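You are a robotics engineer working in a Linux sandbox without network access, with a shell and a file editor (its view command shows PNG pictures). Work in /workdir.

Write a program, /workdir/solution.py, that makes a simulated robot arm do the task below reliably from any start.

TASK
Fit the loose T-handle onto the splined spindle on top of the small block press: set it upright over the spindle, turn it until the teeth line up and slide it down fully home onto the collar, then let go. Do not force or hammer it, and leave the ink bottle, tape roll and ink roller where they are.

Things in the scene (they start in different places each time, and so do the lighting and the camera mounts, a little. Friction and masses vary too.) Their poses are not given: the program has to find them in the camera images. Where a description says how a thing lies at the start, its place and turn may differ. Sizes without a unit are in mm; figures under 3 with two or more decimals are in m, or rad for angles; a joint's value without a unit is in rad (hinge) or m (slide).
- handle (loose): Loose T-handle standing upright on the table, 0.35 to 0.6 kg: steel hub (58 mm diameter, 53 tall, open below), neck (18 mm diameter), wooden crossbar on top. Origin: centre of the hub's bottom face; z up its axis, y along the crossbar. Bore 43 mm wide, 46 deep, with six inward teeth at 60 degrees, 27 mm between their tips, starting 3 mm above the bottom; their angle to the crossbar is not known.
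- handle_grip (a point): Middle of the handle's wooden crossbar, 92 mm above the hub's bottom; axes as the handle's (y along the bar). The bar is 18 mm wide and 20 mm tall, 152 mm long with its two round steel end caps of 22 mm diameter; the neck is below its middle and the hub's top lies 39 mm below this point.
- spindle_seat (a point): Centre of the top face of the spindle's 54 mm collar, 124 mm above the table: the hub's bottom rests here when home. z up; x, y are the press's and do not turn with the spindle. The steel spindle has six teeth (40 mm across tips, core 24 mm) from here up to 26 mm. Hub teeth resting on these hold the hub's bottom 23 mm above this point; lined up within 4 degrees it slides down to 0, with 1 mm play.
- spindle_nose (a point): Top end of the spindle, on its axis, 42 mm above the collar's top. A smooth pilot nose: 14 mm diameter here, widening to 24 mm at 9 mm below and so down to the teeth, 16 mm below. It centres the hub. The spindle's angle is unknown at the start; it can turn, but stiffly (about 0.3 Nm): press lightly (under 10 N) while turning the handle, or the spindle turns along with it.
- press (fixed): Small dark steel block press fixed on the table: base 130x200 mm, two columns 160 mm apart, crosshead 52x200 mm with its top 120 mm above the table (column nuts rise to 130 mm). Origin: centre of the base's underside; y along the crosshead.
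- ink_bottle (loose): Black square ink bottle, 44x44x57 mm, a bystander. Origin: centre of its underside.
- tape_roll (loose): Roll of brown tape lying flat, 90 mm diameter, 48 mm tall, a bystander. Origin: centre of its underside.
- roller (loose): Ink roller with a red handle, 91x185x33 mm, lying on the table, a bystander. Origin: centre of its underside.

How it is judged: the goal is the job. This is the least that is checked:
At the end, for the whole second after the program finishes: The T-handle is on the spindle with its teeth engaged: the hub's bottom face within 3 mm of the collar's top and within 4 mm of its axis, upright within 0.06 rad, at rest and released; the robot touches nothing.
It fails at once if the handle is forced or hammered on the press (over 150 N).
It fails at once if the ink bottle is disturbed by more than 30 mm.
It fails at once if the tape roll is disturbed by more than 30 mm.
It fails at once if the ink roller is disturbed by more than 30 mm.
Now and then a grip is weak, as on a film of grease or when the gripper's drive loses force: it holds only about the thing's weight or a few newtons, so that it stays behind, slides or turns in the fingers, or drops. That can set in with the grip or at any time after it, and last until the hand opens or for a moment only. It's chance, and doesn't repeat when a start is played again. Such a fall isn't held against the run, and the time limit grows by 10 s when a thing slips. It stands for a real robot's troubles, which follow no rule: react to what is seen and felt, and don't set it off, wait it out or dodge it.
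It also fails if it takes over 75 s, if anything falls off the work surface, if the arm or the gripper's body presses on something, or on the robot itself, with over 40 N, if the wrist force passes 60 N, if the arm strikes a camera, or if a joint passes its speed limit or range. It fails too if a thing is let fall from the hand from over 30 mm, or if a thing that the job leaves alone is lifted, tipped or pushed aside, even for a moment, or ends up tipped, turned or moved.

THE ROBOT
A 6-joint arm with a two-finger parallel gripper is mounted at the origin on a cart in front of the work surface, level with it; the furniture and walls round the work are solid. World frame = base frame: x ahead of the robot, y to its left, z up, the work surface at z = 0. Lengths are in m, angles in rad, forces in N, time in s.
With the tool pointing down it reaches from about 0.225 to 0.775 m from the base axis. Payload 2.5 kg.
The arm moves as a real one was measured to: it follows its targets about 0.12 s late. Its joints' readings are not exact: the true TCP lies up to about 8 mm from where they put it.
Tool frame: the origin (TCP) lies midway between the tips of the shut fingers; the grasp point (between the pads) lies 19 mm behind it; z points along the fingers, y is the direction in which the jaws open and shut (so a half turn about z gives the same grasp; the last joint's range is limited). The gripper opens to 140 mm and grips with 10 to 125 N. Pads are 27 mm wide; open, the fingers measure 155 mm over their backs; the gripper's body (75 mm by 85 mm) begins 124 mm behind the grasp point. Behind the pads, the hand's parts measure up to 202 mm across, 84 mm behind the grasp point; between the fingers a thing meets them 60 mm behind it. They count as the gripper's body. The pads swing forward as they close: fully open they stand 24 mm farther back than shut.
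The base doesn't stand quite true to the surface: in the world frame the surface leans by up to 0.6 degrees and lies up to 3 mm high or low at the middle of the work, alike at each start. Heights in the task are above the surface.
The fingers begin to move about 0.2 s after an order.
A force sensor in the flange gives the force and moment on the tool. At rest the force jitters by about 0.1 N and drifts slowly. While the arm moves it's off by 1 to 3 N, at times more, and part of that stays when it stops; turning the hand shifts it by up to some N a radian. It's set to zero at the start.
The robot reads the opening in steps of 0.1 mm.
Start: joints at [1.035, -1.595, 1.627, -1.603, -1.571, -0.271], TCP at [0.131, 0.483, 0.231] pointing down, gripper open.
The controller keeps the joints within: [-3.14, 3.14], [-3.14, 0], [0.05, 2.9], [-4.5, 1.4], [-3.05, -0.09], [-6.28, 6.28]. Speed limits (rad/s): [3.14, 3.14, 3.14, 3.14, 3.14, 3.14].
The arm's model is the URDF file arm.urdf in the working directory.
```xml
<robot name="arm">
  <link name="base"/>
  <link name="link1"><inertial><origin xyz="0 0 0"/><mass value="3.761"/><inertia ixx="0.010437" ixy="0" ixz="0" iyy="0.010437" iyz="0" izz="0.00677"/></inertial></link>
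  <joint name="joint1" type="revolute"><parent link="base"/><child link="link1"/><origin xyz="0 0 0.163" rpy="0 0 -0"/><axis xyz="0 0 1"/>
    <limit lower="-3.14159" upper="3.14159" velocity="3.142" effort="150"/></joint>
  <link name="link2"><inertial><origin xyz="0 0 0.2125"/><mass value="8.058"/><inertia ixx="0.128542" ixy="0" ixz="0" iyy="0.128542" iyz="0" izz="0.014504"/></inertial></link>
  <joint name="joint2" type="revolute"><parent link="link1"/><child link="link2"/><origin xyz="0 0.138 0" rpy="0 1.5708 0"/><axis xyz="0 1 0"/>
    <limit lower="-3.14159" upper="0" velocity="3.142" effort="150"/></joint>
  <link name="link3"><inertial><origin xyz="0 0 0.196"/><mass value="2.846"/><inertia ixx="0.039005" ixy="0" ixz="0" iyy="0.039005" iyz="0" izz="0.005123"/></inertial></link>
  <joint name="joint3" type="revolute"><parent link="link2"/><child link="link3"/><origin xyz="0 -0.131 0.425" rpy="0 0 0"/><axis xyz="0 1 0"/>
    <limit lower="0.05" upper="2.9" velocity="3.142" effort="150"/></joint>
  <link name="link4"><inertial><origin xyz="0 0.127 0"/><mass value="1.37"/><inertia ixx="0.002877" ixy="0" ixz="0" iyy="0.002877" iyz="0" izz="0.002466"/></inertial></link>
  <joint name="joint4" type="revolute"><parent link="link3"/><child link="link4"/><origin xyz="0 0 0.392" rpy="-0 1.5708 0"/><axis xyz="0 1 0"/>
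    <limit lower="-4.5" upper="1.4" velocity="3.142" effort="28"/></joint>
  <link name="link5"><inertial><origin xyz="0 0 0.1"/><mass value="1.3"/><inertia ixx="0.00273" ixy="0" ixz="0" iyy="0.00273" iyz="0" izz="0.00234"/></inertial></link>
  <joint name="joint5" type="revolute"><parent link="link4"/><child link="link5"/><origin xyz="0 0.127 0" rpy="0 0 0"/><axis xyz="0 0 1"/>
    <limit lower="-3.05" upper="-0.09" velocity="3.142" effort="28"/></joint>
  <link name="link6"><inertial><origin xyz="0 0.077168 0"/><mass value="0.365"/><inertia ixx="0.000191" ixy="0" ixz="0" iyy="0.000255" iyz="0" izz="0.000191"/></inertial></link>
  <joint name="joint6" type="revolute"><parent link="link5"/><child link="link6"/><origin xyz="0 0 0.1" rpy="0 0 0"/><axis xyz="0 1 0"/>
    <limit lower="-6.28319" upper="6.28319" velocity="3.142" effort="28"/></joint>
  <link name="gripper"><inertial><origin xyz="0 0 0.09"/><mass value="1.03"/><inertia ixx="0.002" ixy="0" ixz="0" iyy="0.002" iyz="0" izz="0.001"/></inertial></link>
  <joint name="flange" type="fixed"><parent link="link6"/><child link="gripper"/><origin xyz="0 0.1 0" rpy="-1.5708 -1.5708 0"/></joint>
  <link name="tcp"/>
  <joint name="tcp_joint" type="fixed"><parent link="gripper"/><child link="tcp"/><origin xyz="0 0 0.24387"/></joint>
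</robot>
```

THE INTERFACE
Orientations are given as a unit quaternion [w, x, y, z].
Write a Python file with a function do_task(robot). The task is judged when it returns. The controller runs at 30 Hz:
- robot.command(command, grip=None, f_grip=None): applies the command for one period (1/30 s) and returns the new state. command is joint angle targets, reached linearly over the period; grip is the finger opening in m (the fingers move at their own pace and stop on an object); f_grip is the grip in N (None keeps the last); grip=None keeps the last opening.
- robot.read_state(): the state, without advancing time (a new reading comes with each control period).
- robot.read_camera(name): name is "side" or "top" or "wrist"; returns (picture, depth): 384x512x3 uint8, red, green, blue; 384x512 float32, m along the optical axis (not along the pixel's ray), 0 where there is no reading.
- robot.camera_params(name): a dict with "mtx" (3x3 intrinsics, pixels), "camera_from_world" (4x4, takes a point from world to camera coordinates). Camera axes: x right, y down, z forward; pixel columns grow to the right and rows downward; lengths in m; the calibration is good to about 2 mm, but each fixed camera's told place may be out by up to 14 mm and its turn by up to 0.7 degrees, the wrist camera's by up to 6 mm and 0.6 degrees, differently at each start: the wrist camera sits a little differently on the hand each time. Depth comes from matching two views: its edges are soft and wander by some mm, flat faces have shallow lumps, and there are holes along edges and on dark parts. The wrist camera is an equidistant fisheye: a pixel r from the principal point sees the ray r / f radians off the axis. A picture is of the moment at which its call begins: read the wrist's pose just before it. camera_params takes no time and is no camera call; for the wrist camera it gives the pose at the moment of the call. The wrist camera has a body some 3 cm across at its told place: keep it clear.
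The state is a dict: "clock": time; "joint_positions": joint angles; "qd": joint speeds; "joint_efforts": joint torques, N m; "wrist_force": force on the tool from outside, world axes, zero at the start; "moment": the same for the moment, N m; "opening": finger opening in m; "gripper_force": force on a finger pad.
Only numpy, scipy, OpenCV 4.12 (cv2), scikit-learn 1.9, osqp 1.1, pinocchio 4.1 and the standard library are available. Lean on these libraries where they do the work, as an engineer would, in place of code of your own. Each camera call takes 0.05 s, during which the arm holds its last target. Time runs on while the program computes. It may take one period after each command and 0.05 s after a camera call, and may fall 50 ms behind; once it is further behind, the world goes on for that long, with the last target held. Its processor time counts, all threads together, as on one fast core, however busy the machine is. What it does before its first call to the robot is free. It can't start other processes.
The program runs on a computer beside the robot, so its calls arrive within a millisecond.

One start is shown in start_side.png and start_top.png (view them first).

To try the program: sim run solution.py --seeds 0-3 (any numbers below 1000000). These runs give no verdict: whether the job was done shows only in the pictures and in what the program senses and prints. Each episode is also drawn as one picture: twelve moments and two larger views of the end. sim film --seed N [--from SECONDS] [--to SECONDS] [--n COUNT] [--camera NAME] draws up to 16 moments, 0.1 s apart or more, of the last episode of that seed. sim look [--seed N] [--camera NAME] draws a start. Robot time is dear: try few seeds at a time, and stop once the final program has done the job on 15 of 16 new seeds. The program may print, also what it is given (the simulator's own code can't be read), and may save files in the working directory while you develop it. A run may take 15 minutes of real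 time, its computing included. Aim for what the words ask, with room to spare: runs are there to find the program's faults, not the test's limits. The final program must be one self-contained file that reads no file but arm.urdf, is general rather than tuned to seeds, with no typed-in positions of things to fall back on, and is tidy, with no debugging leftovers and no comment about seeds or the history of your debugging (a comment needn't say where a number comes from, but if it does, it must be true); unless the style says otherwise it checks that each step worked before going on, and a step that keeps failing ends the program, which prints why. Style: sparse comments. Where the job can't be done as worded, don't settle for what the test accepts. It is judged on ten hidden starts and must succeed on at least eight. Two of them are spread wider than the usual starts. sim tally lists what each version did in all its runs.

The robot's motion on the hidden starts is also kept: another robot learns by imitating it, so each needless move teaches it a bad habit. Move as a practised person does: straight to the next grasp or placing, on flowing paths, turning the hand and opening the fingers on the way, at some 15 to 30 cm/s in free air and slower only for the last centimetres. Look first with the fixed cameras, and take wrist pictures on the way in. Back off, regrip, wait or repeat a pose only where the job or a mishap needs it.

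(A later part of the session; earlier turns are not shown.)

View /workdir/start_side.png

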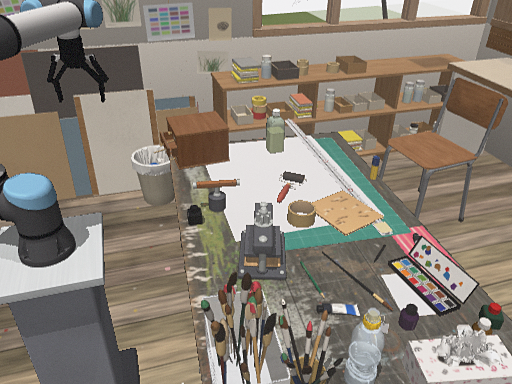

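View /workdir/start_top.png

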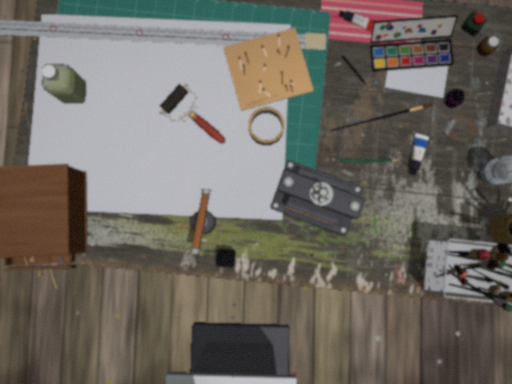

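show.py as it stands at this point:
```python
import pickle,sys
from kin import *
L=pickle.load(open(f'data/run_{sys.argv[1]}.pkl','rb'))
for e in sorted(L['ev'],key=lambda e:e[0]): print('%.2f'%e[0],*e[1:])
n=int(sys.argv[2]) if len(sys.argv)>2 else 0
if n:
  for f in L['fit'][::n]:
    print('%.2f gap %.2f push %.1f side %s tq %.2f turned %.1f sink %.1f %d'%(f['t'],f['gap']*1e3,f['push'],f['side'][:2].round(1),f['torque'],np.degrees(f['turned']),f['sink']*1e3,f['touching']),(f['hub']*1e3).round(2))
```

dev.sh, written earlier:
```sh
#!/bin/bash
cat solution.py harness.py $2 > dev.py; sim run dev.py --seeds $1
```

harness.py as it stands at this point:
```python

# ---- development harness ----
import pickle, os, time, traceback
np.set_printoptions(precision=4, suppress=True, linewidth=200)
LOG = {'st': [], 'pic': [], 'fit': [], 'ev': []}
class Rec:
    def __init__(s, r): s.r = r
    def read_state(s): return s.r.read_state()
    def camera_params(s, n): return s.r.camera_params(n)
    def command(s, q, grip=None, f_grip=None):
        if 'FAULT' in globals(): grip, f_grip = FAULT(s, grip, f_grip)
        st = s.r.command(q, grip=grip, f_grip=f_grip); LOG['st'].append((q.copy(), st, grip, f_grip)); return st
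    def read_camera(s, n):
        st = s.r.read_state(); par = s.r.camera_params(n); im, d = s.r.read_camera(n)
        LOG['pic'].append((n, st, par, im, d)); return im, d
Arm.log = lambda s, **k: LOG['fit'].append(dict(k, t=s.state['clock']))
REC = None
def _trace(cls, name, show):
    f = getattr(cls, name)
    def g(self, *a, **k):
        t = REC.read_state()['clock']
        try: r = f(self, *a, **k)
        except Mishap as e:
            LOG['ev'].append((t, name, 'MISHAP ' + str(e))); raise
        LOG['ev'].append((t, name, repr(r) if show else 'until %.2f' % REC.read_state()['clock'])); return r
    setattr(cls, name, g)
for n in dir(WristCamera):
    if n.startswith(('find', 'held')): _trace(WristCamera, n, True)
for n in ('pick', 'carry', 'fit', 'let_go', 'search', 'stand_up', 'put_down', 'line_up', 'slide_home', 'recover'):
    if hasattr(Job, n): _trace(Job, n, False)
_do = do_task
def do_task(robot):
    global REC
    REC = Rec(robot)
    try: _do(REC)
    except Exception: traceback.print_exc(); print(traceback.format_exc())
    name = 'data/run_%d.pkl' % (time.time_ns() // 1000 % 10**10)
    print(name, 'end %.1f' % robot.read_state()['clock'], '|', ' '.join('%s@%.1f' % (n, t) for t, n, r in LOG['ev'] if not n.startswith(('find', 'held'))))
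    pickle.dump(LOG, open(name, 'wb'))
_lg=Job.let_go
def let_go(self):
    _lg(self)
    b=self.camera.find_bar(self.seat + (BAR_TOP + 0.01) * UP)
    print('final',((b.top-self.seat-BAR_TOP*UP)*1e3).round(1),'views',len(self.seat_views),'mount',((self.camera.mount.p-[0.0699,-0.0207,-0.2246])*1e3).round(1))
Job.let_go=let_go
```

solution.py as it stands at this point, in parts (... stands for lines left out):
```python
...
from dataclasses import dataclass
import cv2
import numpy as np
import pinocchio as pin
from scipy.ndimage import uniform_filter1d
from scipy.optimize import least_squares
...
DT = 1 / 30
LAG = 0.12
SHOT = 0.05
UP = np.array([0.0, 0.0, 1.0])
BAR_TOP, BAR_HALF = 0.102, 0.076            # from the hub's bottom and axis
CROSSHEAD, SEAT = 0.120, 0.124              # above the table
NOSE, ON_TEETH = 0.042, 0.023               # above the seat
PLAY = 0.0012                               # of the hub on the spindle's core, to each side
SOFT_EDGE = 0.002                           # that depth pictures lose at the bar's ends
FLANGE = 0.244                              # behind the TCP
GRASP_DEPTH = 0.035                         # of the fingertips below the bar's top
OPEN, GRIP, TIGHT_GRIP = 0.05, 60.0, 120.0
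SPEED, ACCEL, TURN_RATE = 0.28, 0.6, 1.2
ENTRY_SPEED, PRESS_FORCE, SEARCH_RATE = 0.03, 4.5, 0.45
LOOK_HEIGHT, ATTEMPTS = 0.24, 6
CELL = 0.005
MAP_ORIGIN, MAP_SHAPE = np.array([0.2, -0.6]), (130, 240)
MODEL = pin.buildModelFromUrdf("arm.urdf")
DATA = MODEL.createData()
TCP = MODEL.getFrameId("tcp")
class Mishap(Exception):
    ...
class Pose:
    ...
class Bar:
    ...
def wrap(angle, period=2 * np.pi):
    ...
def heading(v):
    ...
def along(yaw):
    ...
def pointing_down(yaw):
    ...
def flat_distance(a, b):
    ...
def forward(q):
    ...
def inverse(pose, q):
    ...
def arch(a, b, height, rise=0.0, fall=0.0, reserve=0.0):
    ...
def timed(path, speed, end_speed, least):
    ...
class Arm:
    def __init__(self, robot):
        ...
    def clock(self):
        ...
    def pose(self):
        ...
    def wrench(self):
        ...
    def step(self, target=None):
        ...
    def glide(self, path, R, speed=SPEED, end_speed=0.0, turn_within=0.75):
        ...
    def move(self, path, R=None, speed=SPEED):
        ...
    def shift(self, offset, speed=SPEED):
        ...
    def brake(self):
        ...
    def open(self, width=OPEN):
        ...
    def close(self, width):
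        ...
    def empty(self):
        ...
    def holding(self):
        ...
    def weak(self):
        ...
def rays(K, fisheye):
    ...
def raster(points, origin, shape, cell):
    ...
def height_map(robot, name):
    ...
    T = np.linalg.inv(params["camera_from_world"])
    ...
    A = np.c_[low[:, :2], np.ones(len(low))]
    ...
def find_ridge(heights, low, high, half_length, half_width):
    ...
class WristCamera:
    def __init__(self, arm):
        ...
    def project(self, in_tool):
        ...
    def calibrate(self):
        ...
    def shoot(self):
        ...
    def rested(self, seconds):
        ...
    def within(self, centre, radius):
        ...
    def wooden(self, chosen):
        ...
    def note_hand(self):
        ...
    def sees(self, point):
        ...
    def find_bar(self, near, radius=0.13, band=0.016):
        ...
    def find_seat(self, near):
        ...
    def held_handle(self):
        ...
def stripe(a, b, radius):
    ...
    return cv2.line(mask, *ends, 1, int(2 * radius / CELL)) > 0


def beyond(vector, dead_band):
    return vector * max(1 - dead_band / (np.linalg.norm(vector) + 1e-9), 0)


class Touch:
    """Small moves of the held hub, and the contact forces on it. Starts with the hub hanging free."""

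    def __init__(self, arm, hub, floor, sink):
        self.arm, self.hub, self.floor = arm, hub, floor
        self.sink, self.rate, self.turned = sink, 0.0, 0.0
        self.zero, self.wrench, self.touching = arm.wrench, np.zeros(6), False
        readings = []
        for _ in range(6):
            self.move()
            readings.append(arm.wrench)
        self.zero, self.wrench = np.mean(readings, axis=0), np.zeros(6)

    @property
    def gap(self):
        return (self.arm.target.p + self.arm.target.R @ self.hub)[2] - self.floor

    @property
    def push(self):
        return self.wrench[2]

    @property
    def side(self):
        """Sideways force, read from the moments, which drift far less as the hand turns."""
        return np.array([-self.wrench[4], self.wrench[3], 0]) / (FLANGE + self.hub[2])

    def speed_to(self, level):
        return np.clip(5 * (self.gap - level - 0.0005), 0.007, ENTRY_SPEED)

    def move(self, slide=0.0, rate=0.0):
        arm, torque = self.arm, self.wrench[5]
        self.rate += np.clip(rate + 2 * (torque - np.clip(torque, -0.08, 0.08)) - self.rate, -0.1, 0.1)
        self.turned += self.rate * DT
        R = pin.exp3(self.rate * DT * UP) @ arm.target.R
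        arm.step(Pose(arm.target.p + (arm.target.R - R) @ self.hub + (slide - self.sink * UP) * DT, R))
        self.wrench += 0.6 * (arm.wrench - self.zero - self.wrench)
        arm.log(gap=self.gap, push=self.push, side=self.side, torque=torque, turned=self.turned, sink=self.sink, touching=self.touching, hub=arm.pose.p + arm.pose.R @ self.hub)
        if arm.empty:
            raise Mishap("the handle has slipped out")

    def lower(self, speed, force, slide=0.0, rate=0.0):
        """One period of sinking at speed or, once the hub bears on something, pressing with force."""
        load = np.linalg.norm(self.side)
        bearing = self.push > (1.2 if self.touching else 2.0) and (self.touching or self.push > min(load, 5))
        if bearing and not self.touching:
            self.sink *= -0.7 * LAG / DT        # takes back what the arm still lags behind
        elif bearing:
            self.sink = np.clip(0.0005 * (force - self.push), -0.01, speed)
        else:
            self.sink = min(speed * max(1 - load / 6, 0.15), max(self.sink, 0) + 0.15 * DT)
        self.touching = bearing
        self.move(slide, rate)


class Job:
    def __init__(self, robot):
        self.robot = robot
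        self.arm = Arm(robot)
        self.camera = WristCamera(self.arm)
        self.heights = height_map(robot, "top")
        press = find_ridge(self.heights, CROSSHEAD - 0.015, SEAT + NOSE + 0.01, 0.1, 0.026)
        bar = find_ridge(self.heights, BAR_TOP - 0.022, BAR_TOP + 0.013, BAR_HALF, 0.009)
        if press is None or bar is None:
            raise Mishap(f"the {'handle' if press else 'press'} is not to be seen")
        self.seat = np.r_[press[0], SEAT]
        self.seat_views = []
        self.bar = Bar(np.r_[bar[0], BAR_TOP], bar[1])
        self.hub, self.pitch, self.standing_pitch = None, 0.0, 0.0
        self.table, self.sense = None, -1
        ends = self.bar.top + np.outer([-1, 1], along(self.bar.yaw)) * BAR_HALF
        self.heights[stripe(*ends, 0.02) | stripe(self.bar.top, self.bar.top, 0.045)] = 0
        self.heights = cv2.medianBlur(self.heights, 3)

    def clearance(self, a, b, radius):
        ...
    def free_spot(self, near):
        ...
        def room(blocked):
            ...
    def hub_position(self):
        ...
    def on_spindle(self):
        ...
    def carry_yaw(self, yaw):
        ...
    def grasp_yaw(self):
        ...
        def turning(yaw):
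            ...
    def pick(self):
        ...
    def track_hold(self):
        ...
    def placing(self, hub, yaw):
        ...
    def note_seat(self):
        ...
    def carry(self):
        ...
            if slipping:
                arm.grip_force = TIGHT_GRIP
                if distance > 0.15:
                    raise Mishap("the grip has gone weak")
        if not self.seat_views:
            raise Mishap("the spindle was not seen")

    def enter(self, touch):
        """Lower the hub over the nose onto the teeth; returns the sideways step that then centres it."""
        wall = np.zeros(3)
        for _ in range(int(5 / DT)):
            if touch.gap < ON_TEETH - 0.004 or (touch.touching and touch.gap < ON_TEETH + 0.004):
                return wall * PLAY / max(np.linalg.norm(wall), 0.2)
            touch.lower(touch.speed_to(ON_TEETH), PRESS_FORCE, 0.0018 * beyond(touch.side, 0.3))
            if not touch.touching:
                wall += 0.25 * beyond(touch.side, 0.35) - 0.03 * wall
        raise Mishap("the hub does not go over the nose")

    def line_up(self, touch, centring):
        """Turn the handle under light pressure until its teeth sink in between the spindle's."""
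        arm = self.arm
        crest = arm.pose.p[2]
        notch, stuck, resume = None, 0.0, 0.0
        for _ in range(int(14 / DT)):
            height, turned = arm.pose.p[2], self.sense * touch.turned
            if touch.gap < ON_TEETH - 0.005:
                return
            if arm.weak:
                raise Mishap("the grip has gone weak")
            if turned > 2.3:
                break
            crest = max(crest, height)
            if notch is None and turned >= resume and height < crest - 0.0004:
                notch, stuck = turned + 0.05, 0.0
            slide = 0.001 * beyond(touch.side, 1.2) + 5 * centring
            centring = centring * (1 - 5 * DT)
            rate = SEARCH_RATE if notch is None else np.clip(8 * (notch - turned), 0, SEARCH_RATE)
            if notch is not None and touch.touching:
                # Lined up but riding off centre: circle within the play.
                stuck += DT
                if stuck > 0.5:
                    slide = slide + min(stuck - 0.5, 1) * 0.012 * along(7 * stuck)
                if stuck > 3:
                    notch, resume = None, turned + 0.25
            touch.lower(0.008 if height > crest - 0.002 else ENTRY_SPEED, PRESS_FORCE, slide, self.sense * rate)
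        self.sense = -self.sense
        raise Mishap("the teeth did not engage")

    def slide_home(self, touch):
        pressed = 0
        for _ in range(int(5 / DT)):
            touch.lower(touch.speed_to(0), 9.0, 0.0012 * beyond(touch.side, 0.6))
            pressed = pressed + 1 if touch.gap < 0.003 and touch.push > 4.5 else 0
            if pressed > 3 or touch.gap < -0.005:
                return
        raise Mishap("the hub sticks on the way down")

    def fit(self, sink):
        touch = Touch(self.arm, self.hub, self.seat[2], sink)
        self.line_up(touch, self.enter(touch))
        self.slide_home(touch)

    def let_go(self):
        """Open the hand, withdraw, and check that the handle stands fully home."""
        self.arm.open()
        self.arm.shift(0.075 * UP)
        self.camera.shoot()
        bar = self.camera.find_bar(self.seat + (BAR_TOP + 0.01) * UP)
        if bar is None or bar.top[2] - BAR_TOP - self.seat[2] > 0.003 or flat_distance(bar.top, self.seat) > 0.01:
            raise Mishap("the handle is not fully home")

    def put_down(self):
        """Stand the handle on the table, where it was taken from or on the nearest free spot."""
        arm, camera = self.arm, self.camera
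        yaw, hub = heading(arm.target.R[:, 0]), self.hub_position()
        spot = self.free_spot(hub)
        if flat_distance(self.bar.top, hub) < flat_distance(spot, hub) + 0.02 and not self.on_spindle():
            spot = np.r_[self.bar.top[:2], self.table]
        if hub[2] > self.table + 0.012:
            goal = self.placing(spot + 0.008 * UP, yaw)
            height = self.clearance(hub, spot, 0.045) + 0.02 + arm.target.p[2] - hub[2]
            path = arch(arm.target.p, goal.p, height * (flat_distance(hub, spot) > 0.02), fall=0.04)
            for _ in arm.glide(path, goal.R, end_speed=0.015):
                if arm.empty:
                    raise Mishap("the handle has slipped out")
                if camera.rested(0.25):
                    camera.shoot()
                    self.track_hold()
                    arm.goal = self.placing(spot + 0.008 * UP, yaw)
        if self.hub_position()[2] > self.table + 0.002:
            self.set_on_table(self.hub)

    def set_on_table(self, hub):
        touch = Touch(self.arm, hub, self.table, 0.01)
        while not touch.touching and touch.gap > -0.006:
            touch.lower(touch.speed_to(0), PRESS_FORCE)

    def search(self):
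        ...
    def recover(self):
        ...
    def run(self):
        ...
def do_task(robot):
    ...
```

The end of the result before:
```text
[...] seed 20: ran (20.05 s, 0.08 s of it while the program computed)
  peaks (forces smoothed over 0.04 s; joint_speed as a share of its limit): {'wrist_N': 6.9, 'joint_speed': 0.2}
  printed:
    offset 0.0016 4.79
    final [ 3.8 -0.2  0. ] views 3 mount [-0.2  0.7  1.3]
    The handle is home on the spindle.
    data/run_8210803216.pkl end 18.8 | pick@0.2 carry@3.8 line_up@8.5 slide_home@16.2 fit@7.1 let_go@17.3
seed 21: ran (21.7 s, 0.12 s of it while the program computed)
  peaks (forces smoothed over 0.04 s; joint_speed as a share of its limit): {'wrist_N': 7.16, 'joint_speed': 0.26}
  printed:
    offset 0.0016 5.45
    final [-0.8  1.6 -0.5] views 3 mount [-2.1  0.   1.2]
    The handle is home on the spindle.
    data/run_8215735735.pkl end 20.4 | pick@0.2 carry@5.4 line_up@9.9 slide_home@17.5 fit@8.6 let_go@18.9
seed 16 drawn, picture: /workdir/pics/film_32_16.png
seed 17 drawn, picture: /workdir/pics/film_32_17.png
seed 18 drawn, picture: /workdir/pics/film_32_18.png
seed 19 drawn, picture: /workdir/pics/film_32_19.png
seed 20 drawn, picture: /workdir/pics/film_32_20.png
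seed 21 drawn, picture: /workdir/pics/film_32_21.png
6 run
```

```bash
cd /workdir; python3 show.py 8210803216 3 | head -110;  python3 show.py 8215735735 3 | head -110
```

```text
0.18 pick until 3.82
2.00 find_bar Bar(top=array([0.4807, 0.2491, 0.0969]), yaw=np.float64(-0.16293612930293266))
2.32 find_bar Bar(top=array([0.4816, 0.2489, 0.0977]), yaw=np.float64(-0.16303250838571304))
2.63 find_bar Bar(top=array([0.4807, 0.2484, 0.0982]), yaw=np.float64(-0.15621433670551987))
3.82 held_handle (array([-0.0004,  0.    ,  0.0662]), np.float64(0.021353009803266678))
3.82 carry until 7.13
4.27 held_handle (array([-0.0005,  0.    ,  0.0662]), np.float64(0.022687961831690986))
5.98 find_seat array([ 0.4522, -0.276 ,  0.1227])
5.98 held_handle (array([-0.0007,  0.    ,  0.0662]), np.float64(0.024268917112685275))
6.27 find_seat array([ 0.452 , -0.2761,  0.1231])
6.27 held_handle (array([-0.0012,  0.    ,  0.0662]), np.float64(0.023389716362551684))
6.55 find_seat array([ 0.4519, -0.2772,  0.1235])
6.55 held_handle (array([-0.0005,  0.    ,  0.0662]), np.float64(0.021846527050344497))
6.97 held_handle (array([-0.0012,  0.    ,  0.0662]), np.float64(0.023608628007666072))
7.13 fit until 17.30
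8.47 line_up until 16.20
16.20 slide_home until 17.30
17.30 let_go until 18.75
18.75 find_bar Bar(top=array([ 0.4558, -0.277 ,  0.2253]), yaw=np.float64(-1.9401817333913407))
18.75 find_bar Bar(top=array([ 0.4558, -0.277 ,  0.2253]), yaw=np.float64(-1.9401817333913407))
7.17 gap 51.82 push -0.1 side [-0.  0.] tq 0.00 turned 0.0 sink 30.0 0 [ 451.71 -277.46  177.56]
7.27 gap 48.82 push -0.3 side [0.  0.2] tq -0.00 turned 0.0 sink 30.0 0 [ 451.75 -277.96  174.87]
7.37 gap 45.82 push 0.2 side [0. 0.] tq 0.00 turned 0.0 sink 30.0 0 [ 451.74 -278.03  171.95]
7.47 gap 42.84 push 0.6 side [0.  0.1] tq 0.01 turned 0.0 sink 29.8 0 [ 451.75 -278.06  169.  ]
7.57 gap 39.88 push 0.0 side [-0.   0.1] tq -0.01 turned 0.0 sink 29.6 0 [ 451.76 -278.06  166.03]
7.67 gap 36.93 push 0.0 side [0.  0.1] tq 0.01 turned 0.0 sink 29.6 0 [ 451.76 -278.07  163.07]
7.77 gap 33.97 push 0.4 side [-0.   0.1] tq 0.01 turned 0.0 sink 29.6 0 [ 451.75 -278.06  160.12]
7.87 gap 31.01 push 0.2 side [0.  0.1] tq 0.00 turned 0.0 sink 29.6 0 [ 451.76 -278.06  157.15]
7.97 gap 28.12 push 0.2 side [0.  0.1] tq 0.01 turned 0.0 sink 27.3 0 [ 451.76 -278.06  154.2 ]
8.07 gap 26.19 push 0.3 side [-0.   0.1] tq 0.01 turned 0.0 sink 16.0 0 [ 451.75 -278.05  151.42]
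8.17 gap 25.07 push 0.3 side [0.  0.1] tq 0.01 turned 0.0 sink 9.3 0 [ 451.72 -278.02  149.35]
8.27 gap 24.35 push 0.2 side [-0.   0.1] tq 0.01 turned 0.0 sink 6.9 0 [ 451.73 -278.03  148.1 ]
8.37 gap 23.66 push 0.2 side [-0.   0.1] tq -0.00 turned 0.0 sink 6.9 0 [ 451.74 -278.04  147.28]
8.47 gap 23.77 push 5.9 side [-1.   0.8] tq 0.01 turned 0.0 sink -17.3 1 [ 451.87 -278.22  146.89]
8.57 gap 23.84 push 4.3 side [-0.4  0.4] tq 0.02 turned -1.1 sink -0.4 1 [ 451.85 -278.19  146.94]
8.67 gap 23.82 push 3.7 side [-0.   0.2] tq 0.01 turned -3.6 sink 0.4 1 [ 451.7  -278.03  146.96]
8.77 gap 23.77 push 3.4 side [-0.1  0.5] tq 0.02 turned -6.2 sink 0.6 1 [ 451.57 -277.89  146.95]
8.87 gap 23.73 push 4.4 side [-0.1  0.6] tq 0.02 turned -8.8 sink 0.2 1 [ 451.51 -277.81  146.94]
8.97 gap 23.72 push 4.4 side [-0.1  0.7] tq 0.03 turned -11.4 sink 0.1 1 [ 451.48 -277.77  146.93]
9.07 gap 23.71 push 4.3 side [0.1 0.5] tq 0.04 turned -13.9 sink 0.2 1 [ 451.46 -277.75  146.92]
9.17 gap 23.70 push 4.0 side [0.2 0.5] tq 0.03 turned -16.5 sink 0.2 1 [ 451.46 -277.74  146.91]
9.27 gap 23.68 push 4.5 side [0.2 0.4] tq 0.03 turned -19.1 sink 0.2 1 [ 451.46 -277.75  146.91]
9.37 gap 23.68 push 5.0 side [0.2 0.2] tq 0.04 turned -21.7 sink -0.1 1 [ 451.45 -277.76  146.9 ]
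9.47 gap 23.71 push 4.9 side [0.1 0.1] tq 0.04 turned -24.3 sink -0.2 1 [ 451.42 -277.77  146.89]
9.57 gap 23.71 push 3.9 side [0.4 0.6] tq 0.04 turned -26.8 sink 0.2 1 [ 451.45 -277.68  146.87]
9.67 gap 23.66 push 3.6 side [0.9 1. ] tq 0.04 turned -29.4 sink 0.5 1 [ 451.49 -277.62  146.84]
9.77 gap 23.62 push 3.4 side [1.4 1.1] tq 0.05 turned -32.0 sink 0.5 1 [ 451.54 -277.57  146.79]
9.87 gap 23.56 push 2.4 side [1.8 1.1] tq 0.05 turned -34.6 sink 0.8 1 [ 451.59 -277.51  146.7 ]
9.97 gap 23.45 push 1.6 side [2.2 0.9] tq 0.05 turned -37.1 sink 1.2 1 [ 451.65 -277.42  146.57]
10.07 gap 23.20 push 0.4 side [2.6 1. ] tq 0.04 turned -39.3 sink 4.5 0 [ 451.72 -277.33  146.38]
10.17 gap 22.72 push 2.7 side [1.7 0.5] tq 0.04 turned -40.3 sink 5.3 0 [ 451.83 -277.48  146.26]
10.27 gap 23.14 push 4.0 side [1.4 0.7] tq 0.06 turned -40.6 sink 0.3 1 [ 451.97 -277.49  146.25]
10.37 gap 23.14 push 5.6 side [1.1 0.3] tq 0.04 turned -40.8 sink -0.3 1 [ 452.05 -277.59  146.43]
10.47 gap 23.20 push 5.7 side [1.1 0.4] tq 0.05 turned -40.8 sink -0.7 1 [ 452.08 -277.59  146.51]
10.57 gap 23.25 push 5.0 side [1.1 0.3] tq 0.05 turned -40.9 sink -0.3 1 [ 452.09 -277.58  146.54]
10.67 gap 23.27 push 4.9 side [1.2 0.3] tq 0.04 turned -40.9 sink -0.2 1 [ 452.08 -277.57  146.58]
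10.77 gap 23.28 push 5.0 side [1.2 0.3] tq 0.04 turned -40.9 sink -0.2 1 [ 452.05 -277.61  146.59]
10.87 gap 23.31 push 5.0 side [1.2 0.5] tq 0.04 turned -40.9 sink -0.2 1 [ 452.02 -277.69  146.6 ]
10.97 gap 23.33 push 5.2 side [0.9 1. ] tq 0.05 turned -40.9 sink -0.3 1 [ 452.07 -277.81  146.61]
11.07 gap 23.37 push 5.4 side [-0.1  1.2] tq 0.04 turned -40.9 sink -0.5 1 [ 452.26 -277.92  146.62]
11.17 gap 23.42 push 5.1 side [-0.9  0.5] tq 0.03 turned -40.9 sink -0.4 1 [ 452.55 -278.02  146.64]
11.27 gap 23.44 push 3.9 side [-0.6 -0.6] tq 0.02 turned -40.9 sink -0.0 1 [ 452.9  -277.79  146.62]
11.37 gap 23.38 push 2.2 side [ 0.4 -0.7] tq 0.01 turned -40.9 sink 0.7 1 [ 453.03 -277.08  146.51]
11.47 gap 23.11 push 1.1 side [ 1.3 -0.8] tq 0.05 turned -40.9 sink 5.7 0 [ 452.74 -276.42  146.36]
11.57 gap 23.40 push 4.9 side [ 1.1 -0. ] tq 0.05 turned -40.9 sink 0.2 1 [ 452.26 -276.16  146.45]
11.67 gap 23.42 push 5.0 side [1.7 0.3] tq 0.05 turned -40.9 sink -0.1 1 [ 451.77 -276.17  146.67]
11.77 gap 23.43 push 4.3 side [4.  1.6] tq 0.04 turned -40.9 sink -0.1 1 [ 451.34 -276.52  146.75]
11.87 gap 23.41 push 3.8 side [4.8 1.8] tq 0.06 turned -40.9 sink 0.4 1 [ 451.28 -277.4   146.75]
11.97 gap 23.39 push 5.4 side [2.4 2.6] tq 0.06 turned -40.9 sink -0.0 1 [ 451.77 -278.23  146.72]
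12.07 gap 23.45 push 5.8 side [-0.4  2.9] tq 0.05 turned -40.9 sink -0.8 1 [ 452.61 -278.6   146.67]
12.17 gap 23.50 push 4.4 side [-1.1  1. ] tq 0.04 turned -40.9 sink -0.3 1 [ 453.59 -278.42  146.64]
12.27 gap 23.47 push 2.7 side [-0.2 -0.5] tq 0.03 turned -40.9 sink 0.6 1 [ 454.26 -277.63  146.61]
12.37 gap 23.37 push 2.4 side [ 0.3 -0.7] tq 0.04 turned -40.9 sink 1.1 1 [ 454.25 -276.53  146.53]
12.47 gap 23.28 push 3.1 side [ 1.1 -0.7] tq 0.03 turned -40.9 sink 0.9 1 [ 453.63 -275.8   146.52]
12.57 gap 23.22 push 4.0 side [ 1.4 -0.3] tq 0.03 turned -40.9 sink 0.4 1 [ 452.74 -275.63  146.59]
12.67 gap 23.22 push 5.3 side [1.3 0.6] tq 0.04 turned -40.9 sink -0.2 1 [ 451.92 -276.14  146.62]
12.77 gap 23.28 push 5.4 side [1.9 1.6] tq 0.04 turned -40.9 sink -0.6 1 [ 451.7  -277.    146.64]
12.87 gap 23.33 push 5.6 side [0.4 1.5] tq 0.04 turned -40.9 sink -0.5 1 [ 451.99 -277.96  146.64]
12.97 gap 23.39 push 5.6 side [-0.8  1.5] tq 0.03 turned -40.9 sink -0.7 1 [ 452.81 -278.38  146.63]
13.07 gap 23.42 push 4.4 side [-1.   0.2] tq 0.02 turned -40.9 sink -0.1 1 [ 453.75 -278.24  146.6 ]
13.17 gap 23.39 push 2.9 side [-0.2 -0.6] tq 0.02 turned -40.9 sink 0.6 1 [ 454.42 -277.44  146.56]
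13.27 gap 23.31 push 3.3 side [ 0.2 -0.6] tq 0.03 turned -41.1 sink 0.9 1 [ 454.41 -276.37  146.51]
13.37 gap 23.25 push 3.7 side [ 0.3 -0.8] tq 0.03 turned -42.8 sink 0.4 1 [ 454.17 -275.8   146.55]
13.47 gap 23.24 push 5.6 side [ 0.  -0.9] tq 0.04 turned -45.4 sink -0.2 1 [ 454.13 -275.74  146.6 ]
13.57 gap 23.32 push 6.5 side [-0.2 -0.7] tq 0.04 turned -47.9 sink -1.0 1 [ 454.14 -275.77  146.69]
13.67 gap 23.43 push 6.8 side [-0.1 -0.7] tq 0.05 turned -50.5 sink -1.2 1 [ 454.14 -275.77  146.78]
13.77 gap 23.52 push 5.5 side [ 0.5 -0.9] tq 0.05 turned -53.1 sink -0.7 1 [ 454.19 -275.75  146.86]
13.87 gap 23.56 push 4.8 side [ 0.6 -0.8] tq 0.05 turned -55.7 sink -0.4 1 [ 454.18 -275.73  146.91]
13.97 gap 23.58 push 5.2 side [ 0.6 -0.7] tq 0.04 turned -58.3 sink -0.1 1 [ 454.18 -275.7   146.93]
14.07 gap 23.60 push 4.3 side [ 0.8 -0.6] tq 0.04 turned -60.8 sink 0.0 1 [ 454.2  -275.68  146.95]
14.17 gap 23.60 push 4.8 side [ 1.  -0.8] tq 0.05 turned -63.4 sink -0.2 1 [ 454.21 -275.69  146.97]
14.27 gap 23.61 push 4.9 side [ 1.1 -0.9] tq 0.04 turned -66.0 sink -0.2 1 [ 454.24 -275.71  146.98]
14.37 gap 23.63 push 5.0 side [ 1.  -0.9] tq 0.04 turned -68.6 sink -0.2 1 [ 454.24 -275.72  146.99]
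14.47 gap 23.66 push 5.2 side [ 1. -1.] tq 0.04 turned -71.1 sink -0.2 1 [ 454.25 -275.73  147.01]
14.57 gap 23.68 push 4.6 side [ 1.  -0.9] tq 0.04 turned -73.7 sink -0.0 1 [ 454.25 -275.72  147.01]
14.67 gap 23.69 push 4.8 side [ 0.9 -0.8] tq 0.05 turned -76.3 sink -0.1 1 [ 454.24 -275.71  147.02]
14.77 gap 23.71 push 4.7 side [ 0.8 -0.6] tq 0.04 turned -78.9 sink -0.2 1 [ 454.24 -275.7   147.02]
14.87 gap 23.71 push 4.6 side [ 0.9 -0.5] tq 0.03 turned -81.5 sink -0.0 1 [ 454.24 -275.67  147.01]
14.97 gap 23.70 push 4.2 side [ 0.9 -0.6] tq 0.04 turned -84.0 sink 0.2 1 [ 454.23 -275.66  146.99]
15.07 gap 23.67 push 4.1 side [ 0.9 -0.5] tq 0.03 turned -86.6 sink 0.4 1 [ 454.21 -275.64  146.95]
15.17 gap 23.63 push 3.4 side [ 0.9 -0.5] tq 0.03 turned -89.2 sink 0.5 1 [ 454.18 -275.61  146.87]
15.27 gap 23.56 push 2.6 side [ 0.8 -0.4] tq 0.03 turned -91.8 sink 0.7 1 [ 454.15 -275.56  146.78]
15.37 gap 23.45 push 2.3 side [ 1.3 -0.8] tq 0.02 turned -94.3 sink 1.2 1 [ 454.18 -275.59  146.69]
15.47 gap 23.34 push 1.7 side [ 1.5 -1.3] tq 0.02 turned -96.8 sink 1.3 1 [ 454.18 -275.63  146.55]
15.57 gap 23.07 push 0.0 side [ 1.3 -2.1] tq 0.02 turned -98.1 sink 5.0 0 [ 454.14 -275.7   146.36]
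15.67 gap 22.62 push 0.2 side [ 1.  -2.6] tq 0.03 turned -98.6 sink 4.4 0 [ 454.14 -275.85  146.08]
15.77 gap 22.21 push 0.7 side [ 1. -3.] tq 0.03 turned -98.8 sink 3.9 0 [ 454.21 -276.02  145.69]
15.87 gap 21.83 push 0.8 side [ 1. -3.] tq 0.02 turned -98.9 sink 3.7 0 [ 454.27 -276.19  145.29]
15.97 gap 21.44 push 1.1 side [ 0.9 -2.7] tq 0.03 turned -98.9 sink 4.1 0 [ 454.31 -276.33  144.88]
16.07 gap 20.10 push 0.6 side [ 0.7 -2.3] tq 0.02 turned -98.9 sink 17.2 0 [ 454.36 -276.47  144.37]
0.22 pick until 5.40
3.70 find_bar Bar(top=array([ 0.5778, -0.3291,  0.0989]), yaw=np.float64(-0.4035375006546845))
4.02 find_bar Bar(top=array([ 0.5783, -0.3298,  0.0992]), yaw=np.float64(-0.40265581644265425))
5.40 held_handle (array([-0.0007,  0.    ,  0.0661]), np.float64(0.011651571197359331))
5.40 carry until 8.55
5.85 held_handle (array([-0.0009,  0.    ,  0.0661]), np.float64(0.012756870739217016))
7.43 find_seat array([0.4908, 0.1574, 0.1203])
7.43 held_handle (array([-0.0008,  0.    ,  0.0661]), np.float64(0.011521167801028817))
7.72 find_seat array([0.4909, 0.1571, 0.1203])
7.72 held_handle (array([-0.0007,  0.    ,  0.0661]), np.float64(0.010873951471349829))
8.00 find_seat array([0.4907, 0.158 , 0.1203])
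8.00 held_handle (array([-0.0006,  0.    ,  0.0661]), np.float64(0.0105753674388199))
8.42 held_handle (array([-0.0008,  0.    ,  0.0661]), np.float64(0.011490371798967574))
8.55 fit until 18.95
9.88 line_up until 17.48
17.48 slide_home until 18.95
18.95 let_go until 20.40
20.40 find_bar Bar(top=array([0.4899, 0.1592, 0.2218]), yaw=np.float64(0.0009851641381343316))
20.40 find_bar Bar(top=array([0.4899, 0.1592, 0.2218]), yaw=np.float64(0.0009851641381343316))
8.58 gap 51.74 push -0.1 side [-0. -0.] tq 0.00 turned 0.0 sink 30.0 0 [491.55 155.74 175.  ]
8.68 gap 48.74 push -0.4 side [-0.  -0.2] tq 0.01 turned 0.0 sink 30.0 0 [491.48 156.32 171.9 ]
8.78 gap 45.74 push -0.0 side [-0. -0.] tq 0.00 turned 0.0 sink 30.0 0 [491.47 156.42 168.9 ]
8.88 gap 42.77 push 0.4 side [-0.  -0.1] tq -0.01 turned 0.0 sink 29.6 0 [491.47 156.44 165.91]
8.98 gap 39.82 push 0.7 side [ 0.  -0.1] tq -0.02 turned 0.0 sink 29.5 0 [491.47 156.44 162.93]
9.08 gap 36.88 push 0.1 side [ 0.  -0.1] tq -0.03 turned 0.0 sink 29.4 0 [491.46 156.44 159.97]
9.18 gap 33.94 push 0.6 side [-0.  -0.1] tq -0.03 turned 0.0 sink 29.5 0 [491.47 156.44 157.04]
9.28 gap 30.99 push 0.6 side [-0.  -0.1] tq -0.03 turned 0.0 sink 29.4 0 [491.46 156.45 154.1 ]
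9.38 gap 28.11 push 2.1 side [-0.7  1.2] tq -0.01 turned 0.0 sink 27.3 0 [491.47 156.54 151.18]
9.48 gap 30.14 push 0.0 side [-1.1  3.1] tq -0.00 turned 0.0 sink 6.4 0 [491.12 156.91 149.53]
9.58 gap 28.75 push 0.9 side [-1.1  2.1] tq -0.00 turned 0.0 sink 15.7 0 [491.16 157.11 149.64]
9.68 gap 27.17 push 1.1 side [-0.7  0.9] tq -0.00 turned 0.0 sink 15.5 0 [491.05 157.34 148.62]
9.78 gap 25.79 push 0.5 side [-0.2  0.1] tq -0.02 turned 0.0 sink 12.5 0 [490.94 157.49 147.15]
9.88 gap 25.91 push 0.7 side [-0.1  0.7] tq -0.01 turned 0.0 sink -23.9 1 [490.97 157.62 145.94]
9.98 gap 25.29 push 0.3 side [-0.3  0.6] tq -0.01 turned -1.1 sink 6.8 0 [490.78 157.77 145.48]
10.08 gap 24.55 push 0.7 side [-0. -0.] tq -0.02 turned -2.5 sink 7.7 0 [490.69 157.99 145.1 ]
10.18 gap 23.75 push 0.7 side [-0.  -0.1] tq -0.02 turned -3.1 sink 7.9 0 [490.55 158.24 144.43]
10.28 gap 22.80 push 1.2 side [-0.  -0.1] tq -0.02 turned -3.3 sink 12.9 0 [490.46 158.41 143.64]
10.38 gap 23.76 push 8.1 side [-1.5 -0.7] tq 0.00 turned -3.4 sink -1.6 1 [490.78 158.48 143.43]
10.48 gap 23.84 push 2.6 side [-0.2 -0.5] tq -0.01 turned -3.4 sink 0.3 1 [490.52 158.51 143.65]
10.58 gap 23.70 push 1.0 side [ 0.1 -0.1] tq 0.00 turned -3.4 sink 1.6 1 [490.43 158.58 143.66]
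10.68 gap 24.07 push 3.3 side [-0.1 -0.2] tq -0.00 turned -3.4 sink -29.2 1 [490.49 158.6  143.57]
10.78 gap 23.98 push 1.2 side [-0.  -0.1] tq -0.00 turned -3.4 sink 1.4 1 [490.38 158.61 143.72]
10.88 gap 22.84 push 1.3 side [-0.1 -0.1] tq -0.01 turned -3.4 sink 16.4 0 [490.36 158.63 143.65]
10.98 gap 23.98 push 7.6 side [-1.6 -0.1] tq -0.01 turned -3.4 sink -1.5 1 [490.63 158.67 143.43]
11.08 gap 24.01 push 1.5 side [-0.2 -0.1] tq -0.01 turned -3.4 sink 0.8 1 [490.37 158.63 143.7 ]
11.18 gap 23.36 push 0.5 side [-0.  -0.1] tq -0.01 turned -3.4 sink 11.5 0 [490.32 158.61 143.75]
11.28 gap 23.90 push 7.6 side [-1.2 -0. ] tq -0.01 turned -3.4 sink -54.2 1 [490.55 158.6  143.39]
11.38 gap 24.02 push 3.0 side [-0.7 -0.1] tq -0.03 turned -3.4 sink -0.4 1 [490.37 158.54 143.64]
11.48 gap 23.73 push 0.6 side [-0.1 -0.1] tq -0.02 turned -3.4 sink 6.5 0 [490.31 158.39 143.75]
11.58 gap 22.08 push 4.0 side [-0.7  0.3] tq -0.03 turned -3.4 sink 21.5 0 [490.5  158.25 143.52]
11.68 gap 24.00 push 5.8 side [-1.5  0.2] tq -0.04 turned -3.4 sink -1.8 1 [490.6  158.22 143.55]
11.78 gap 23.95 push 0.7 side [-0.1 -0.1] tq -0.02 turned -3.4 sink 1.6 1 [490.69 158.1  143.73]
11.88 gap 22.79 push 1.7 side [-0.3 -0.1] tq -0.01 turned -3.4 sink 16.6 0 [491.08 158.24 143.63]
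11.98 gap 23.95 push 9.1 side [-2.7 -0.3] tq -0.01 turned -3.4 sink -2.1 1 [491.49 158.33 143.41]
12.08 gap 24.05 push 1.8 side [-1.6 -0.5] tq -0.01 turned -3.4 sink 0.3 1 [491.26 158.48 143.66]
12.18 gap 23.41 push 0.5 side [-0.9 -0.2] tq -0.00 turned -3.4 sink 11.4 0 [491.21 159.09 143.72]
12.28 gap 23.95 push 7.3 side [-1.7 -0.8] tq -0.02 turned -3.4 sink -53.8 1 [491.35 159.48 143.39]
12.38 gap 24.05 push 2.2 side [-0.6 -0.6] tq -0.01 turned -3.4 sink -0.1 1 [491.05 159.65 143.63]
12.48 gap 23.43 push 0.2 side [-0.  -0.1] tq -0.02 turned -3.4 sink 11.2 0 [490.37 159.99 143.74]
12.58 gap 23.96 push 6.4 side [-0.6 -0.2] tq -0.02 turned -3.4 sink -53.3 1 [490.03 160.06 143.4 ]
12.68 gap 24.01 push 2.0 side [ 0.1 -0.1] tq -0.01 turned -3.4 sink 0.4 1 [489.62 159.93 143.63]
12.78 gap 23.39 push 0.6 side [-0.  -0.1] tq -0.01 turned -3.4 sink 11.2 0 [488.87 159.42 143.72]
12.88 gap 23.92 push 7.1 side [-0.8  0.7] tq -0.01 turned -3.4 sink -53.5 1 [488.8  158.97 143.41]
12.98 gap 24.01 push 2.6 side [-0.1  0.4] tq -0.01 turned -3.4 sink -0.1 1 [488.59 158.63 143.66]
13.08 gap 23.71 push 0.5 side [0.1 0.3] tq -0.02 turned -3.4 sink 6.6 0 [488.76 157.71 143.77]
13.18 gap 22.04 push 4.5 side [-0.9  1.6] tq -0.01 turned -3.4 sink 21.6 0 [489.44 157.25 143.54]
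13.28 gap 24.00 push 6.3 side [-2.1  2. ] tq 0.01 turned -3.4 sink -2.2 1 [489.69 157.17 143.56]
13.38 gap 23.96 push 0.7 side [-1.3  2.2] tq 0.01 turned -3.4 sink 1.5 1 [490.06 157.32 143.7 ]
13.48 gap 22.81 push 1.4 side [-1.   1.4] tq -0.01 turned -3.4 sink 16.5 0 [490.93 157.74 143.62]
13.58 gap 23.95 push 8.9 side [-3.   0.4] tq -0.01 turned -3.4 sink -1.9 1 [491.48 158.   143.42]
13.68 gap 24.04 push 1.6 side [-1.7 -0.4] tq -0.00 turned -3.4 sink 0.5 1 [491.26 158.39 143.66]
13.78 gap 23.39 push 0.2 side [-0.4 -0.1] tq -0.01 turned -3.4 sink 11.4 0 [491.08 159.39 143.72]
13.88 gap 23.93 push 6.9 side [-0.9 -0.8] tq 0.01 turned -3.4 sink -54.0 1 [491.04 159.92 143.38]
13.98 gap 24.00 push 2.0 side [-0.  -0.4] tq 0.00 turned -3.4 sink 0.2 1 [490.64 160.16 143.62]
14.08 gap 23.38 push 0.3 side [-0. -0.] tq 0.00 turned -3.4 sink 11.2 0 [489.65 160.39 143.7 ]
14.18 gap 23.91 push 6.9 side [-0.5 -0.1] tq -0.01 turned -3.4 sink -53.5 1 [489.27 160.31 143.38]
14.28 gap 23.98 push 2.3 side [ 0.3 -0.1] tq -0.02 turned -3.4 sink 0.2 1 [488.83 160.13 143.61]
14.38 gap 23.67 push 0.3 side [0.8 0.1] tq -0.01 turned -3.4 sink 6.6 0 [488.25 159.44 143.74]
14.48 gap 22.01 push 3.1 side [0.7 0.6] tq -0.02 turned -3.4 sink 21.6 0 [488.27 158.62 143.53]
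14.58 gap 23.93 push 5.2 side [-0.1  1. ] tq -0.02 turned -3.4 sink -1.7 1 [488.33 158.43 143.55]
14.68 gap 23.86 push 0.6 side [0.3 0.6] tq -0.02 turned -3.4 sink 1.6 1 [488.55 157.74 143.73]
14.78 gap 22.70 push 2.3 side [-0.4  1.1] tq -0.01 turned -3.4 sink 16.6 0 [489.4  157.37 143.62]
14.88 gap 24.12 push 3.3 side [-1.4  1.3] tq -0.01 turned -3.4 sink -0.5 1 [489.81 157.35 143.65]
14.98 gap 23.84 push 0.1 side [-0.5  1. ] tq -0.01 turned -3.4 sink 6.5 0 [490.41 157.69 143.81]
15.08 gap 22.18 push 2.8 side [-0.5 -0.3] tq -0.01 turned -3.4 sink 21.5 0 [491.08 158.18 143.55]
15.18 gap 24.08 push 4.6 side [-1.7 -1. ] tq -0.01 turned -3.4 sink -1.4 1 [491.26 158.36 143.57]
15.28 gap 23.83 push 0.1 side [-0.4 -0.3] tq -0.01 turned -3.4 sink 6.2 0 [491.03 159.15 143.74]
15.38 gap 22.22 push 2.2 side [-0.  -0.4] tq -0.01 turned -4.6 sink 21.2 0 [490.73 159.92 143.53]
15.48 gap 24.03 push 3.4 side [ 0.2 -0.4] tq 0.00 turned -7.1 sink -0.5 1 [490.76 160.11 143.55]
15.58 gap 23.74 push 0.3 side [-0.  -0.1] tq -0.01 turned -9.6 sink 6.6 0 [490.51 160.19 143.72]
15.68 gap 22.08 push 1.9 side [ 0.  -0.1] tq -0.01 turned -12.2 sink 21.6 0 [490.55 160.18 143.44]
15.78 gap 23.46 push 4.6 side [ 0.5 -0.9] tq 0.01 turned -14.8 sink -1.1 1 [490.84 160.12 142.72]
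15.88 gap 23.21 push 0.9 side [-0.1 -0.3] tq -0.00 turned -17.4 sink 6.3 0 [490.46 160.16 142.99]
15.98 gap 21.58 push 0.3 side [-0.8 -1.4] tq -0.01 turned -19.6 sink 21.3 0 [490.46 160.04 142.84]
16.08 gap 19.77 push 1.2 side [-2.1 -3.3] tq 0.01 turned -20.5 sink 14.3 0 [490.3  159.8  141.42]
16.18 gap 18.94 push 3.1 side [-2.8 -3.8] tq 0.11 turned -20.8 sink 6.7 0 [490.21 159.6  139.9 ]
16.28 gap 18.26 push 4.5 side [-2.9 -3.1] tq 0.26 turned -19.7 sink 7.5 0 [490.16 159.49 139.08]
16.38 gap 18.85 push 2.2 side [-1.6 -2.1] tq 0.20 turned -19.3 sink 0.7 1 [489.96 159.35 138.65]
16.48 gap 18.71 push 1.2 side [-0.7 -1.2] tq 0.10 turned -20.1 sink 1.6 1 [489.85 159.27 138.65]
16.58 gap 18.56 push 2.2 side [-0.6 -0.9] tq 0.15 turned -20.3 sink 1.3 1 [489.85 159.23 138.61]
16.68 gap 18.47 push 3.3 side [-0.8 -0.9] tq 0.23 turned -19.6 sink 0.7 1 [489.88 159.22 138.58]
16.78 gap 18.41 push 2.9 side [-0.7 -0.9] tq 0.16 turned -19.6 sink 0.7 1 [489.84 159.21 138.46]
16.88 gap 18.33 push 2.9 side [-0.7 -0.9] tq 0.12 turned -20.1 sink 0.7 1 [489.84 159.21 138.35]
16.98 gap 18.25 push 3.5 side [-0.8 -0.8] tq 0.18 turned -20.0 sink 0.7 1 [489.85 159.18 138.34]
17.08 gap 18.21 push 3.8 side [-0.8 -0.3] tq 0.19 turned -19.7 sink 0.4 1 [489.85 159.11 138.3 ]
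17.18 gap 18.16 push 3.5 side [-1.   0.5] tq 0.16 turned -19.8 sink 0.6 1 [489.9 159.  138.2]
17.28 gap 18.11 push 3.3 side [-2.1  1. ] tq 0.16 turned -19.9 sink 0.5 1 [490.08 158.94 138.1 ]
17.38 gap 18.05 push 3.2 side [-3.6  0.4] tq 0.19 turned -19.8 sink 0.6 1 [490.3  159.06 137.99]
17.48 gap 17.99 push 3.1 side [-4.4 -1.3] tq 0.18 turned -19.7 sink 0.7 1 [490.38 159.3  137.87]
17.58 gap 17.69 push 2.3 side [-3.6 -3.1] tq 0.16 turned -18.9 sink 3.1 1 [490.22 159.55 137.75]
```

```bash
cd /workdir; python3 - <<'E'
s=open('solution.py').read()
def rep(a,b):
    global s
    assert s.count(a)==1,a
    s=s.replace(a,b)
def between(a,b,new):
    global s
    i=s.index(a);j=s.index(b,i) if b else len(s);s=s[:i]+new+s[j:]
between("class Touch:","class Job:",'''class Touch:
    """Small moves of the held hub, and the contact forces on it. Starts with the hub hanging free."""

    def __init__(self, arm, hub, floor, sink):
        self.arm, self.hub, self.floor = arm, hub, floor
        self.sink, self.rate, self.turned = sink, 0.0, 0.0
        self.zero, self.wrench, self.bearing = arm.wrench, np.zeros(6), 0
        self.pending = np.zeros(3)
        readings = []
        for _ in range(6):
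            self.move()
            readings.append(arm.wrench)
        self.zero, self.wrench = np.mean(readings, axis=0), np.zeros(6)

    @property
    def gap(self):
        return (self.arm.target.p + self.arm.target.R @ self.hub)[2] - self.floor

    @property
    def position(self):
        tool = self.arm.pose
        return tool.p + tool.R @ self.hub

    @property
    def push(self):
        return self.wrench[2]

    @property
    def side(self):
        """Sideways force, read from the moments, which drift far less as the hand turns."""
        return np.array([-self.wrench[4], self.wrench[3], 0]) / (FLANGE + self.hub[2])

    def speed_to(self, level):
        return np.clip(5 * (self.gap - level - 0.0005), 0.007, ENTRY_SPEED)

    def move(self, slide=0.0, rate=0.0):
        """One period of sliding and turning, giving way to torque and working off any pending step."""
        arm, torque = self.arm, self.wrench[5]
        self.rate += np.clip(rate + 2 * (torque - np.clip(torque, -0.08, 0.08)) - self.rate, -0.1, 0.1)
        self.turned += self.rate * DT
        step, self.pending = 0.25 * self.pending, 0.75 * self.pending
        R = pin.exp3(self.rate * DT * UP) @ arm.target.R
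        arm.step(Pose(arm.target.p + (arm.target.R - R) @ self.hub + step + (slide - self.sink * UP) * DT, R))
        self.wrench += 0.6 * (arm.wrench - self.zero - self.wrench)
        arm.log(gap=self.gap, push=self.push, side=self.side, torque=torque, turned=self.turned, sink=self.sink, touching=self.bearing, hub=self.position)
        if arm.empty:
            raise Mishap("the handle has slipped out")

    def lower(self, speed, force, slack=0.4, rate=0.0):
        """Sink at speed or, once the hub bears on something, press with force; give way sideways beyond slack."""
        load = np.linalg.norm(self.side)
        if self.bearing and self.push > 1.2:
            self.bearing += 1
            self.sink = np.clip(0.0005 * (force - self.push), -0.01, speed)
        elif self.push > max(1.5 + 100 * self.sink, min(load, 6), 2):
            self.bearing = 1
            self.sink *= -0.7 * LAG / DT        # takes back what the arm still lags behind
        else:
            self.bearing = 0
            self.sink = min(speed * max(1 - load / 6, 0.3), max(self.sink, 0) + 0.15 * DT)
        self.move(0.0016 * beyond(self.side, slack), rate)

    def step_off(self, wall):
        """Step from the side of the core that pushes with this force to the middle of the play."""
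        self.pending = PLAY * wall / max(np.linalg.norm(wall), 0.3)


''')
between("    def enter(self","    def let_go",'''    def enter(self, touch):
        """Lower the hub over the nose until it bears on the teeth or passes between them."""
        wall = np.zeros(3)
        for _ in range(int(5 / DT)):
            if touch.gap < ON_TEETH - 0.004 or (touch.bearing > 3 and touch.gap < ON_TEETH + 0.004):
                touch.step_off(wall)
                return
            touch.lower(touch.speed_to(ON_TEETH), PRESS_FORCE, 0.8 if touch.bearing else 0.3)
            if touch.push < 1.5:
                wall += 0.25 * beyond(touch.side, 0.35) - 0.05 * wall
        raise Mishap("the hub does not go over the nose")

    def turn_to_notch(self, touch):
        """Turn under light pressure until the hub dips; returns the height it rode at, or None."""
        start, crest = touch.turned, touch.position[2]
        for _ in range(int(4 / DT)):
            if self.arm.weak:
                raise Mishap("the grip has gone weak")
            crest = max(crest - 0.0002 * DT, touch.position[2])
            if touch.position[2] < crest - 0.0004:
                return crest
            if abs(touch.turned - start) > 1.3:
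                break
            touch.lower(0.008, PRESS_FORCE, 1.0, self.sense * SEARCH_RATE)
        return None

    def sink_in(self, touch, crest):
        """Ease on to the middle of the notch; returns whether the teeth have gone in."""
        middle, wall, stepped = touch.turned + self.sense * 0.05, beyond(touch.side, 0.3), False
        for _ in range(int(1.5 / DT)):
            if touch.position[2] < crest - 0.0018:
                return True
            if not touch.bearing:
                wall += 0.3 * (beyond(touch.side, 0.3) - wall)
            elif touch.bearing > 2 and abs(middle - touch.turned) < 0.02 and not stepped:
                touch.step_off(wall)
                stepped = True
            touch.lower(0.009, PRESS_FORCE, rate=np.clip(8 * (middle - touch.turned), -SEARCH_RATE, SEARCH_RATE))
        return False

    def centre(self, touch):
        """Ease off the teeth, turn back a little, and feel round the core for its middle."""
        touch.sink, touch.bearing, touch.pending = 0.0, 0, 0.0015 * UP
        for _ in range(14):
            touch.move(0.0016 * beyond(touch.side, 0.3), -self.sense * SEARCH_RATE)
        start, middles = self.hub_position(), []
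        sag = touch.position - start
        for t in np.arange(0, 1.5, DT):
            orbit = start + 0.0022 * min(t / 0.25, 1) * along(5 * t)
            touch.move((orbit - self.hub_position()) / DT)
            load = np.linalg.norm(touch.side)
            if load > 0.7:
                middles.append(touch.position - sag + touch.side * (PLAY / load + 0.0002))
        touch.pending = ((np.mean(middles, axis=0) if middles else start) - self.hub_position()) * (1, 1, 0)
        for _ in range(8):
            touch.move()

    def line_up(self, touch):
        for _ in range(4):
            self.enter(touch)
            if touch.gap < ON_TEETH - 0.004:
                return
            crest = self.turn_to_notch(touch)
            if crest is not None and self.sink_in(touch, crest):
                return
            self.centre(touch)
        self.sense = -self.sense
        raise Mishap("the teeth did not engage")

    def slide_home(self, touch):
        pressed = 0
        for _ in range(int(6 / DT)):
            touch.lower(touch.speed_to(0), 9.0, 0.6)
            pressed = pressed + 1 if touch.gap < 0.003 and touch.push > 4.5 else 0
            if pressed > 3 or touch.gap < -0.005:
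                return
        raise Mishap("the hub sticks on the way down")

    def fit(self, sink):
        touch = Touch(self.arm, self.hub, self.seat[2], sink)
        self.line_up(touch)
        self.slide_home(touch)

''')
rep("while not touch.touching and","while not touch.bearing and")
open('solution.py','w').write(s)
E
sed -i "s/'line_up', 'slide_home'/'enter', 'turn_to_notch', 'sink_in', 'centre', 'slide_home'/" harness.py
cat > f_rep.py <<'E'
def run(self):
    rng=np.random.default_rng(time.time_ns()%2**32)
    self.pick();self.carry();arm=self.arm;sink=ENTRY_SPEED;yaw0=heading(arm.target.R[:,0]);off=np.zeros(3)
    while arm.clock<60:
        t0=arm.clock;n=len(LOG['ev'])
        touch=Touch(arm,self.hub,self.seat[2],sink)
        try: self.line_up(touch)
        except Mishap as e: print('MISHAP',e);break
        while touch.gap>0.016: touch.lower(0.02,9.,0.6)
        print('%.1f off'%t0,(off[:2]*1e3).round(1),'took %.1f'%(arm.clock-t0),'turned %.0f'%np.degrees(touch.turned),'centre',sum(e[1]=='centre' for e in LOG['ev'][n:]),'sinkin',['%.1f'%(float(e[2][6:])-e[0]) for e in LOG['ev'][n:] if e[1]=='sink_in'],'end',((self.hub_position()-self.seat)[:2]*1e3).round(1))
        arm.shift(0.025*UP)
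        off=rng.choice([0.0005,0.001,0.0015,0.002,0.003])*along(rng.uniform(0,6.28))
        g=self.placing(self.seat+off+0.041*UP,yaw0+rng.uniform(-.5,.5));arm.move(np.array([arm.target.p,g.p]),g.R);sink=0.01
    LOG['ev'].clear()
Job.run=run
E
./dev.sh 20-21 f_rep.py
```

```text
seed 20: ran (62.28 s, 0.13 s of it while the program computed)
  peaks (forces smoothed over 0.04 s; joint_speed as a share of its limit): {'wrist_N': 6.91, 'joint_speed': 0.33}
  printed:
    7.1 off [0. 0.] took 3.5 turned -39 centre 0 sinkin ['0.2'] end [ 0.6 -1.3]
    12.3 off [ 1.  -1.7] took 2.7 turned -24 centre 0 sinkin ['0.3'] end [ 1.1 -1.5]
    17.5 off [0.9 0.4] took 3.9 turned -54 centre 0 sinkin ['0.2'] end [ 0.7 -1.3]
    23.9 off [0.5 0.2] took 4.1 turned -59 centre 0 sinkin ['0.2'] end [ 0.8 -1.4]
    29.9 off [ 1.9 -2.3] took 3.2 turned -36 centre 0 sinkin ['0.2'] end [ 1.8 -2. ]
    34.9 off [ 1.4 -0.5] took 2.9 turned -30 centre 0 sinkin ['0.3'] end [ 1.7 -1.5]
    39.1 off [-0.2 -2. ] took 2.2 turned -13 centre 0 sinkin ['0.2'] end [ 1.5 -1.7]
    43.1 off [ 0.6 -0.8] took 3.0 turned -34 centre 0 sinkin ['0.2'] end [ 0.9 -0.9]
    47.6 off [-1.5 -0.1] took 2.3 turned -17 centre 0 sinkin ['0.2'] end [ 0.  -0.7]
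    51.2 off [-0.3  0.4] took 2.4 turned -12 centre 0 sinkin ['0.2'] end [-0.1  0.4]
    55.6 off [0.3 0.9] took 3.2 turned -37 centre 0 sinkin ['0.2'] end [ 0.1 -0.2]
    data/run_8443270981.pkl end 60.9 | 
seed 21: ran (6.85 s, 0.13 s of it while the program computed)
  peaks (forces smoothed over 0.04 s; joint_speed as a share of its limit): {'wrist_N': 5.09, 'joint_speed': 0.26}
  printed:
    Giving up: the grip has gone weak.
    data/run_8370786950.pkl end 5.5 | pick@0.2 carry@5.4
seed 20 drawn, picture: /workdir/pics/film_34_20.png
seed 21 drawn, picture: /workdir/pics/film_34_21.png
2 run
```

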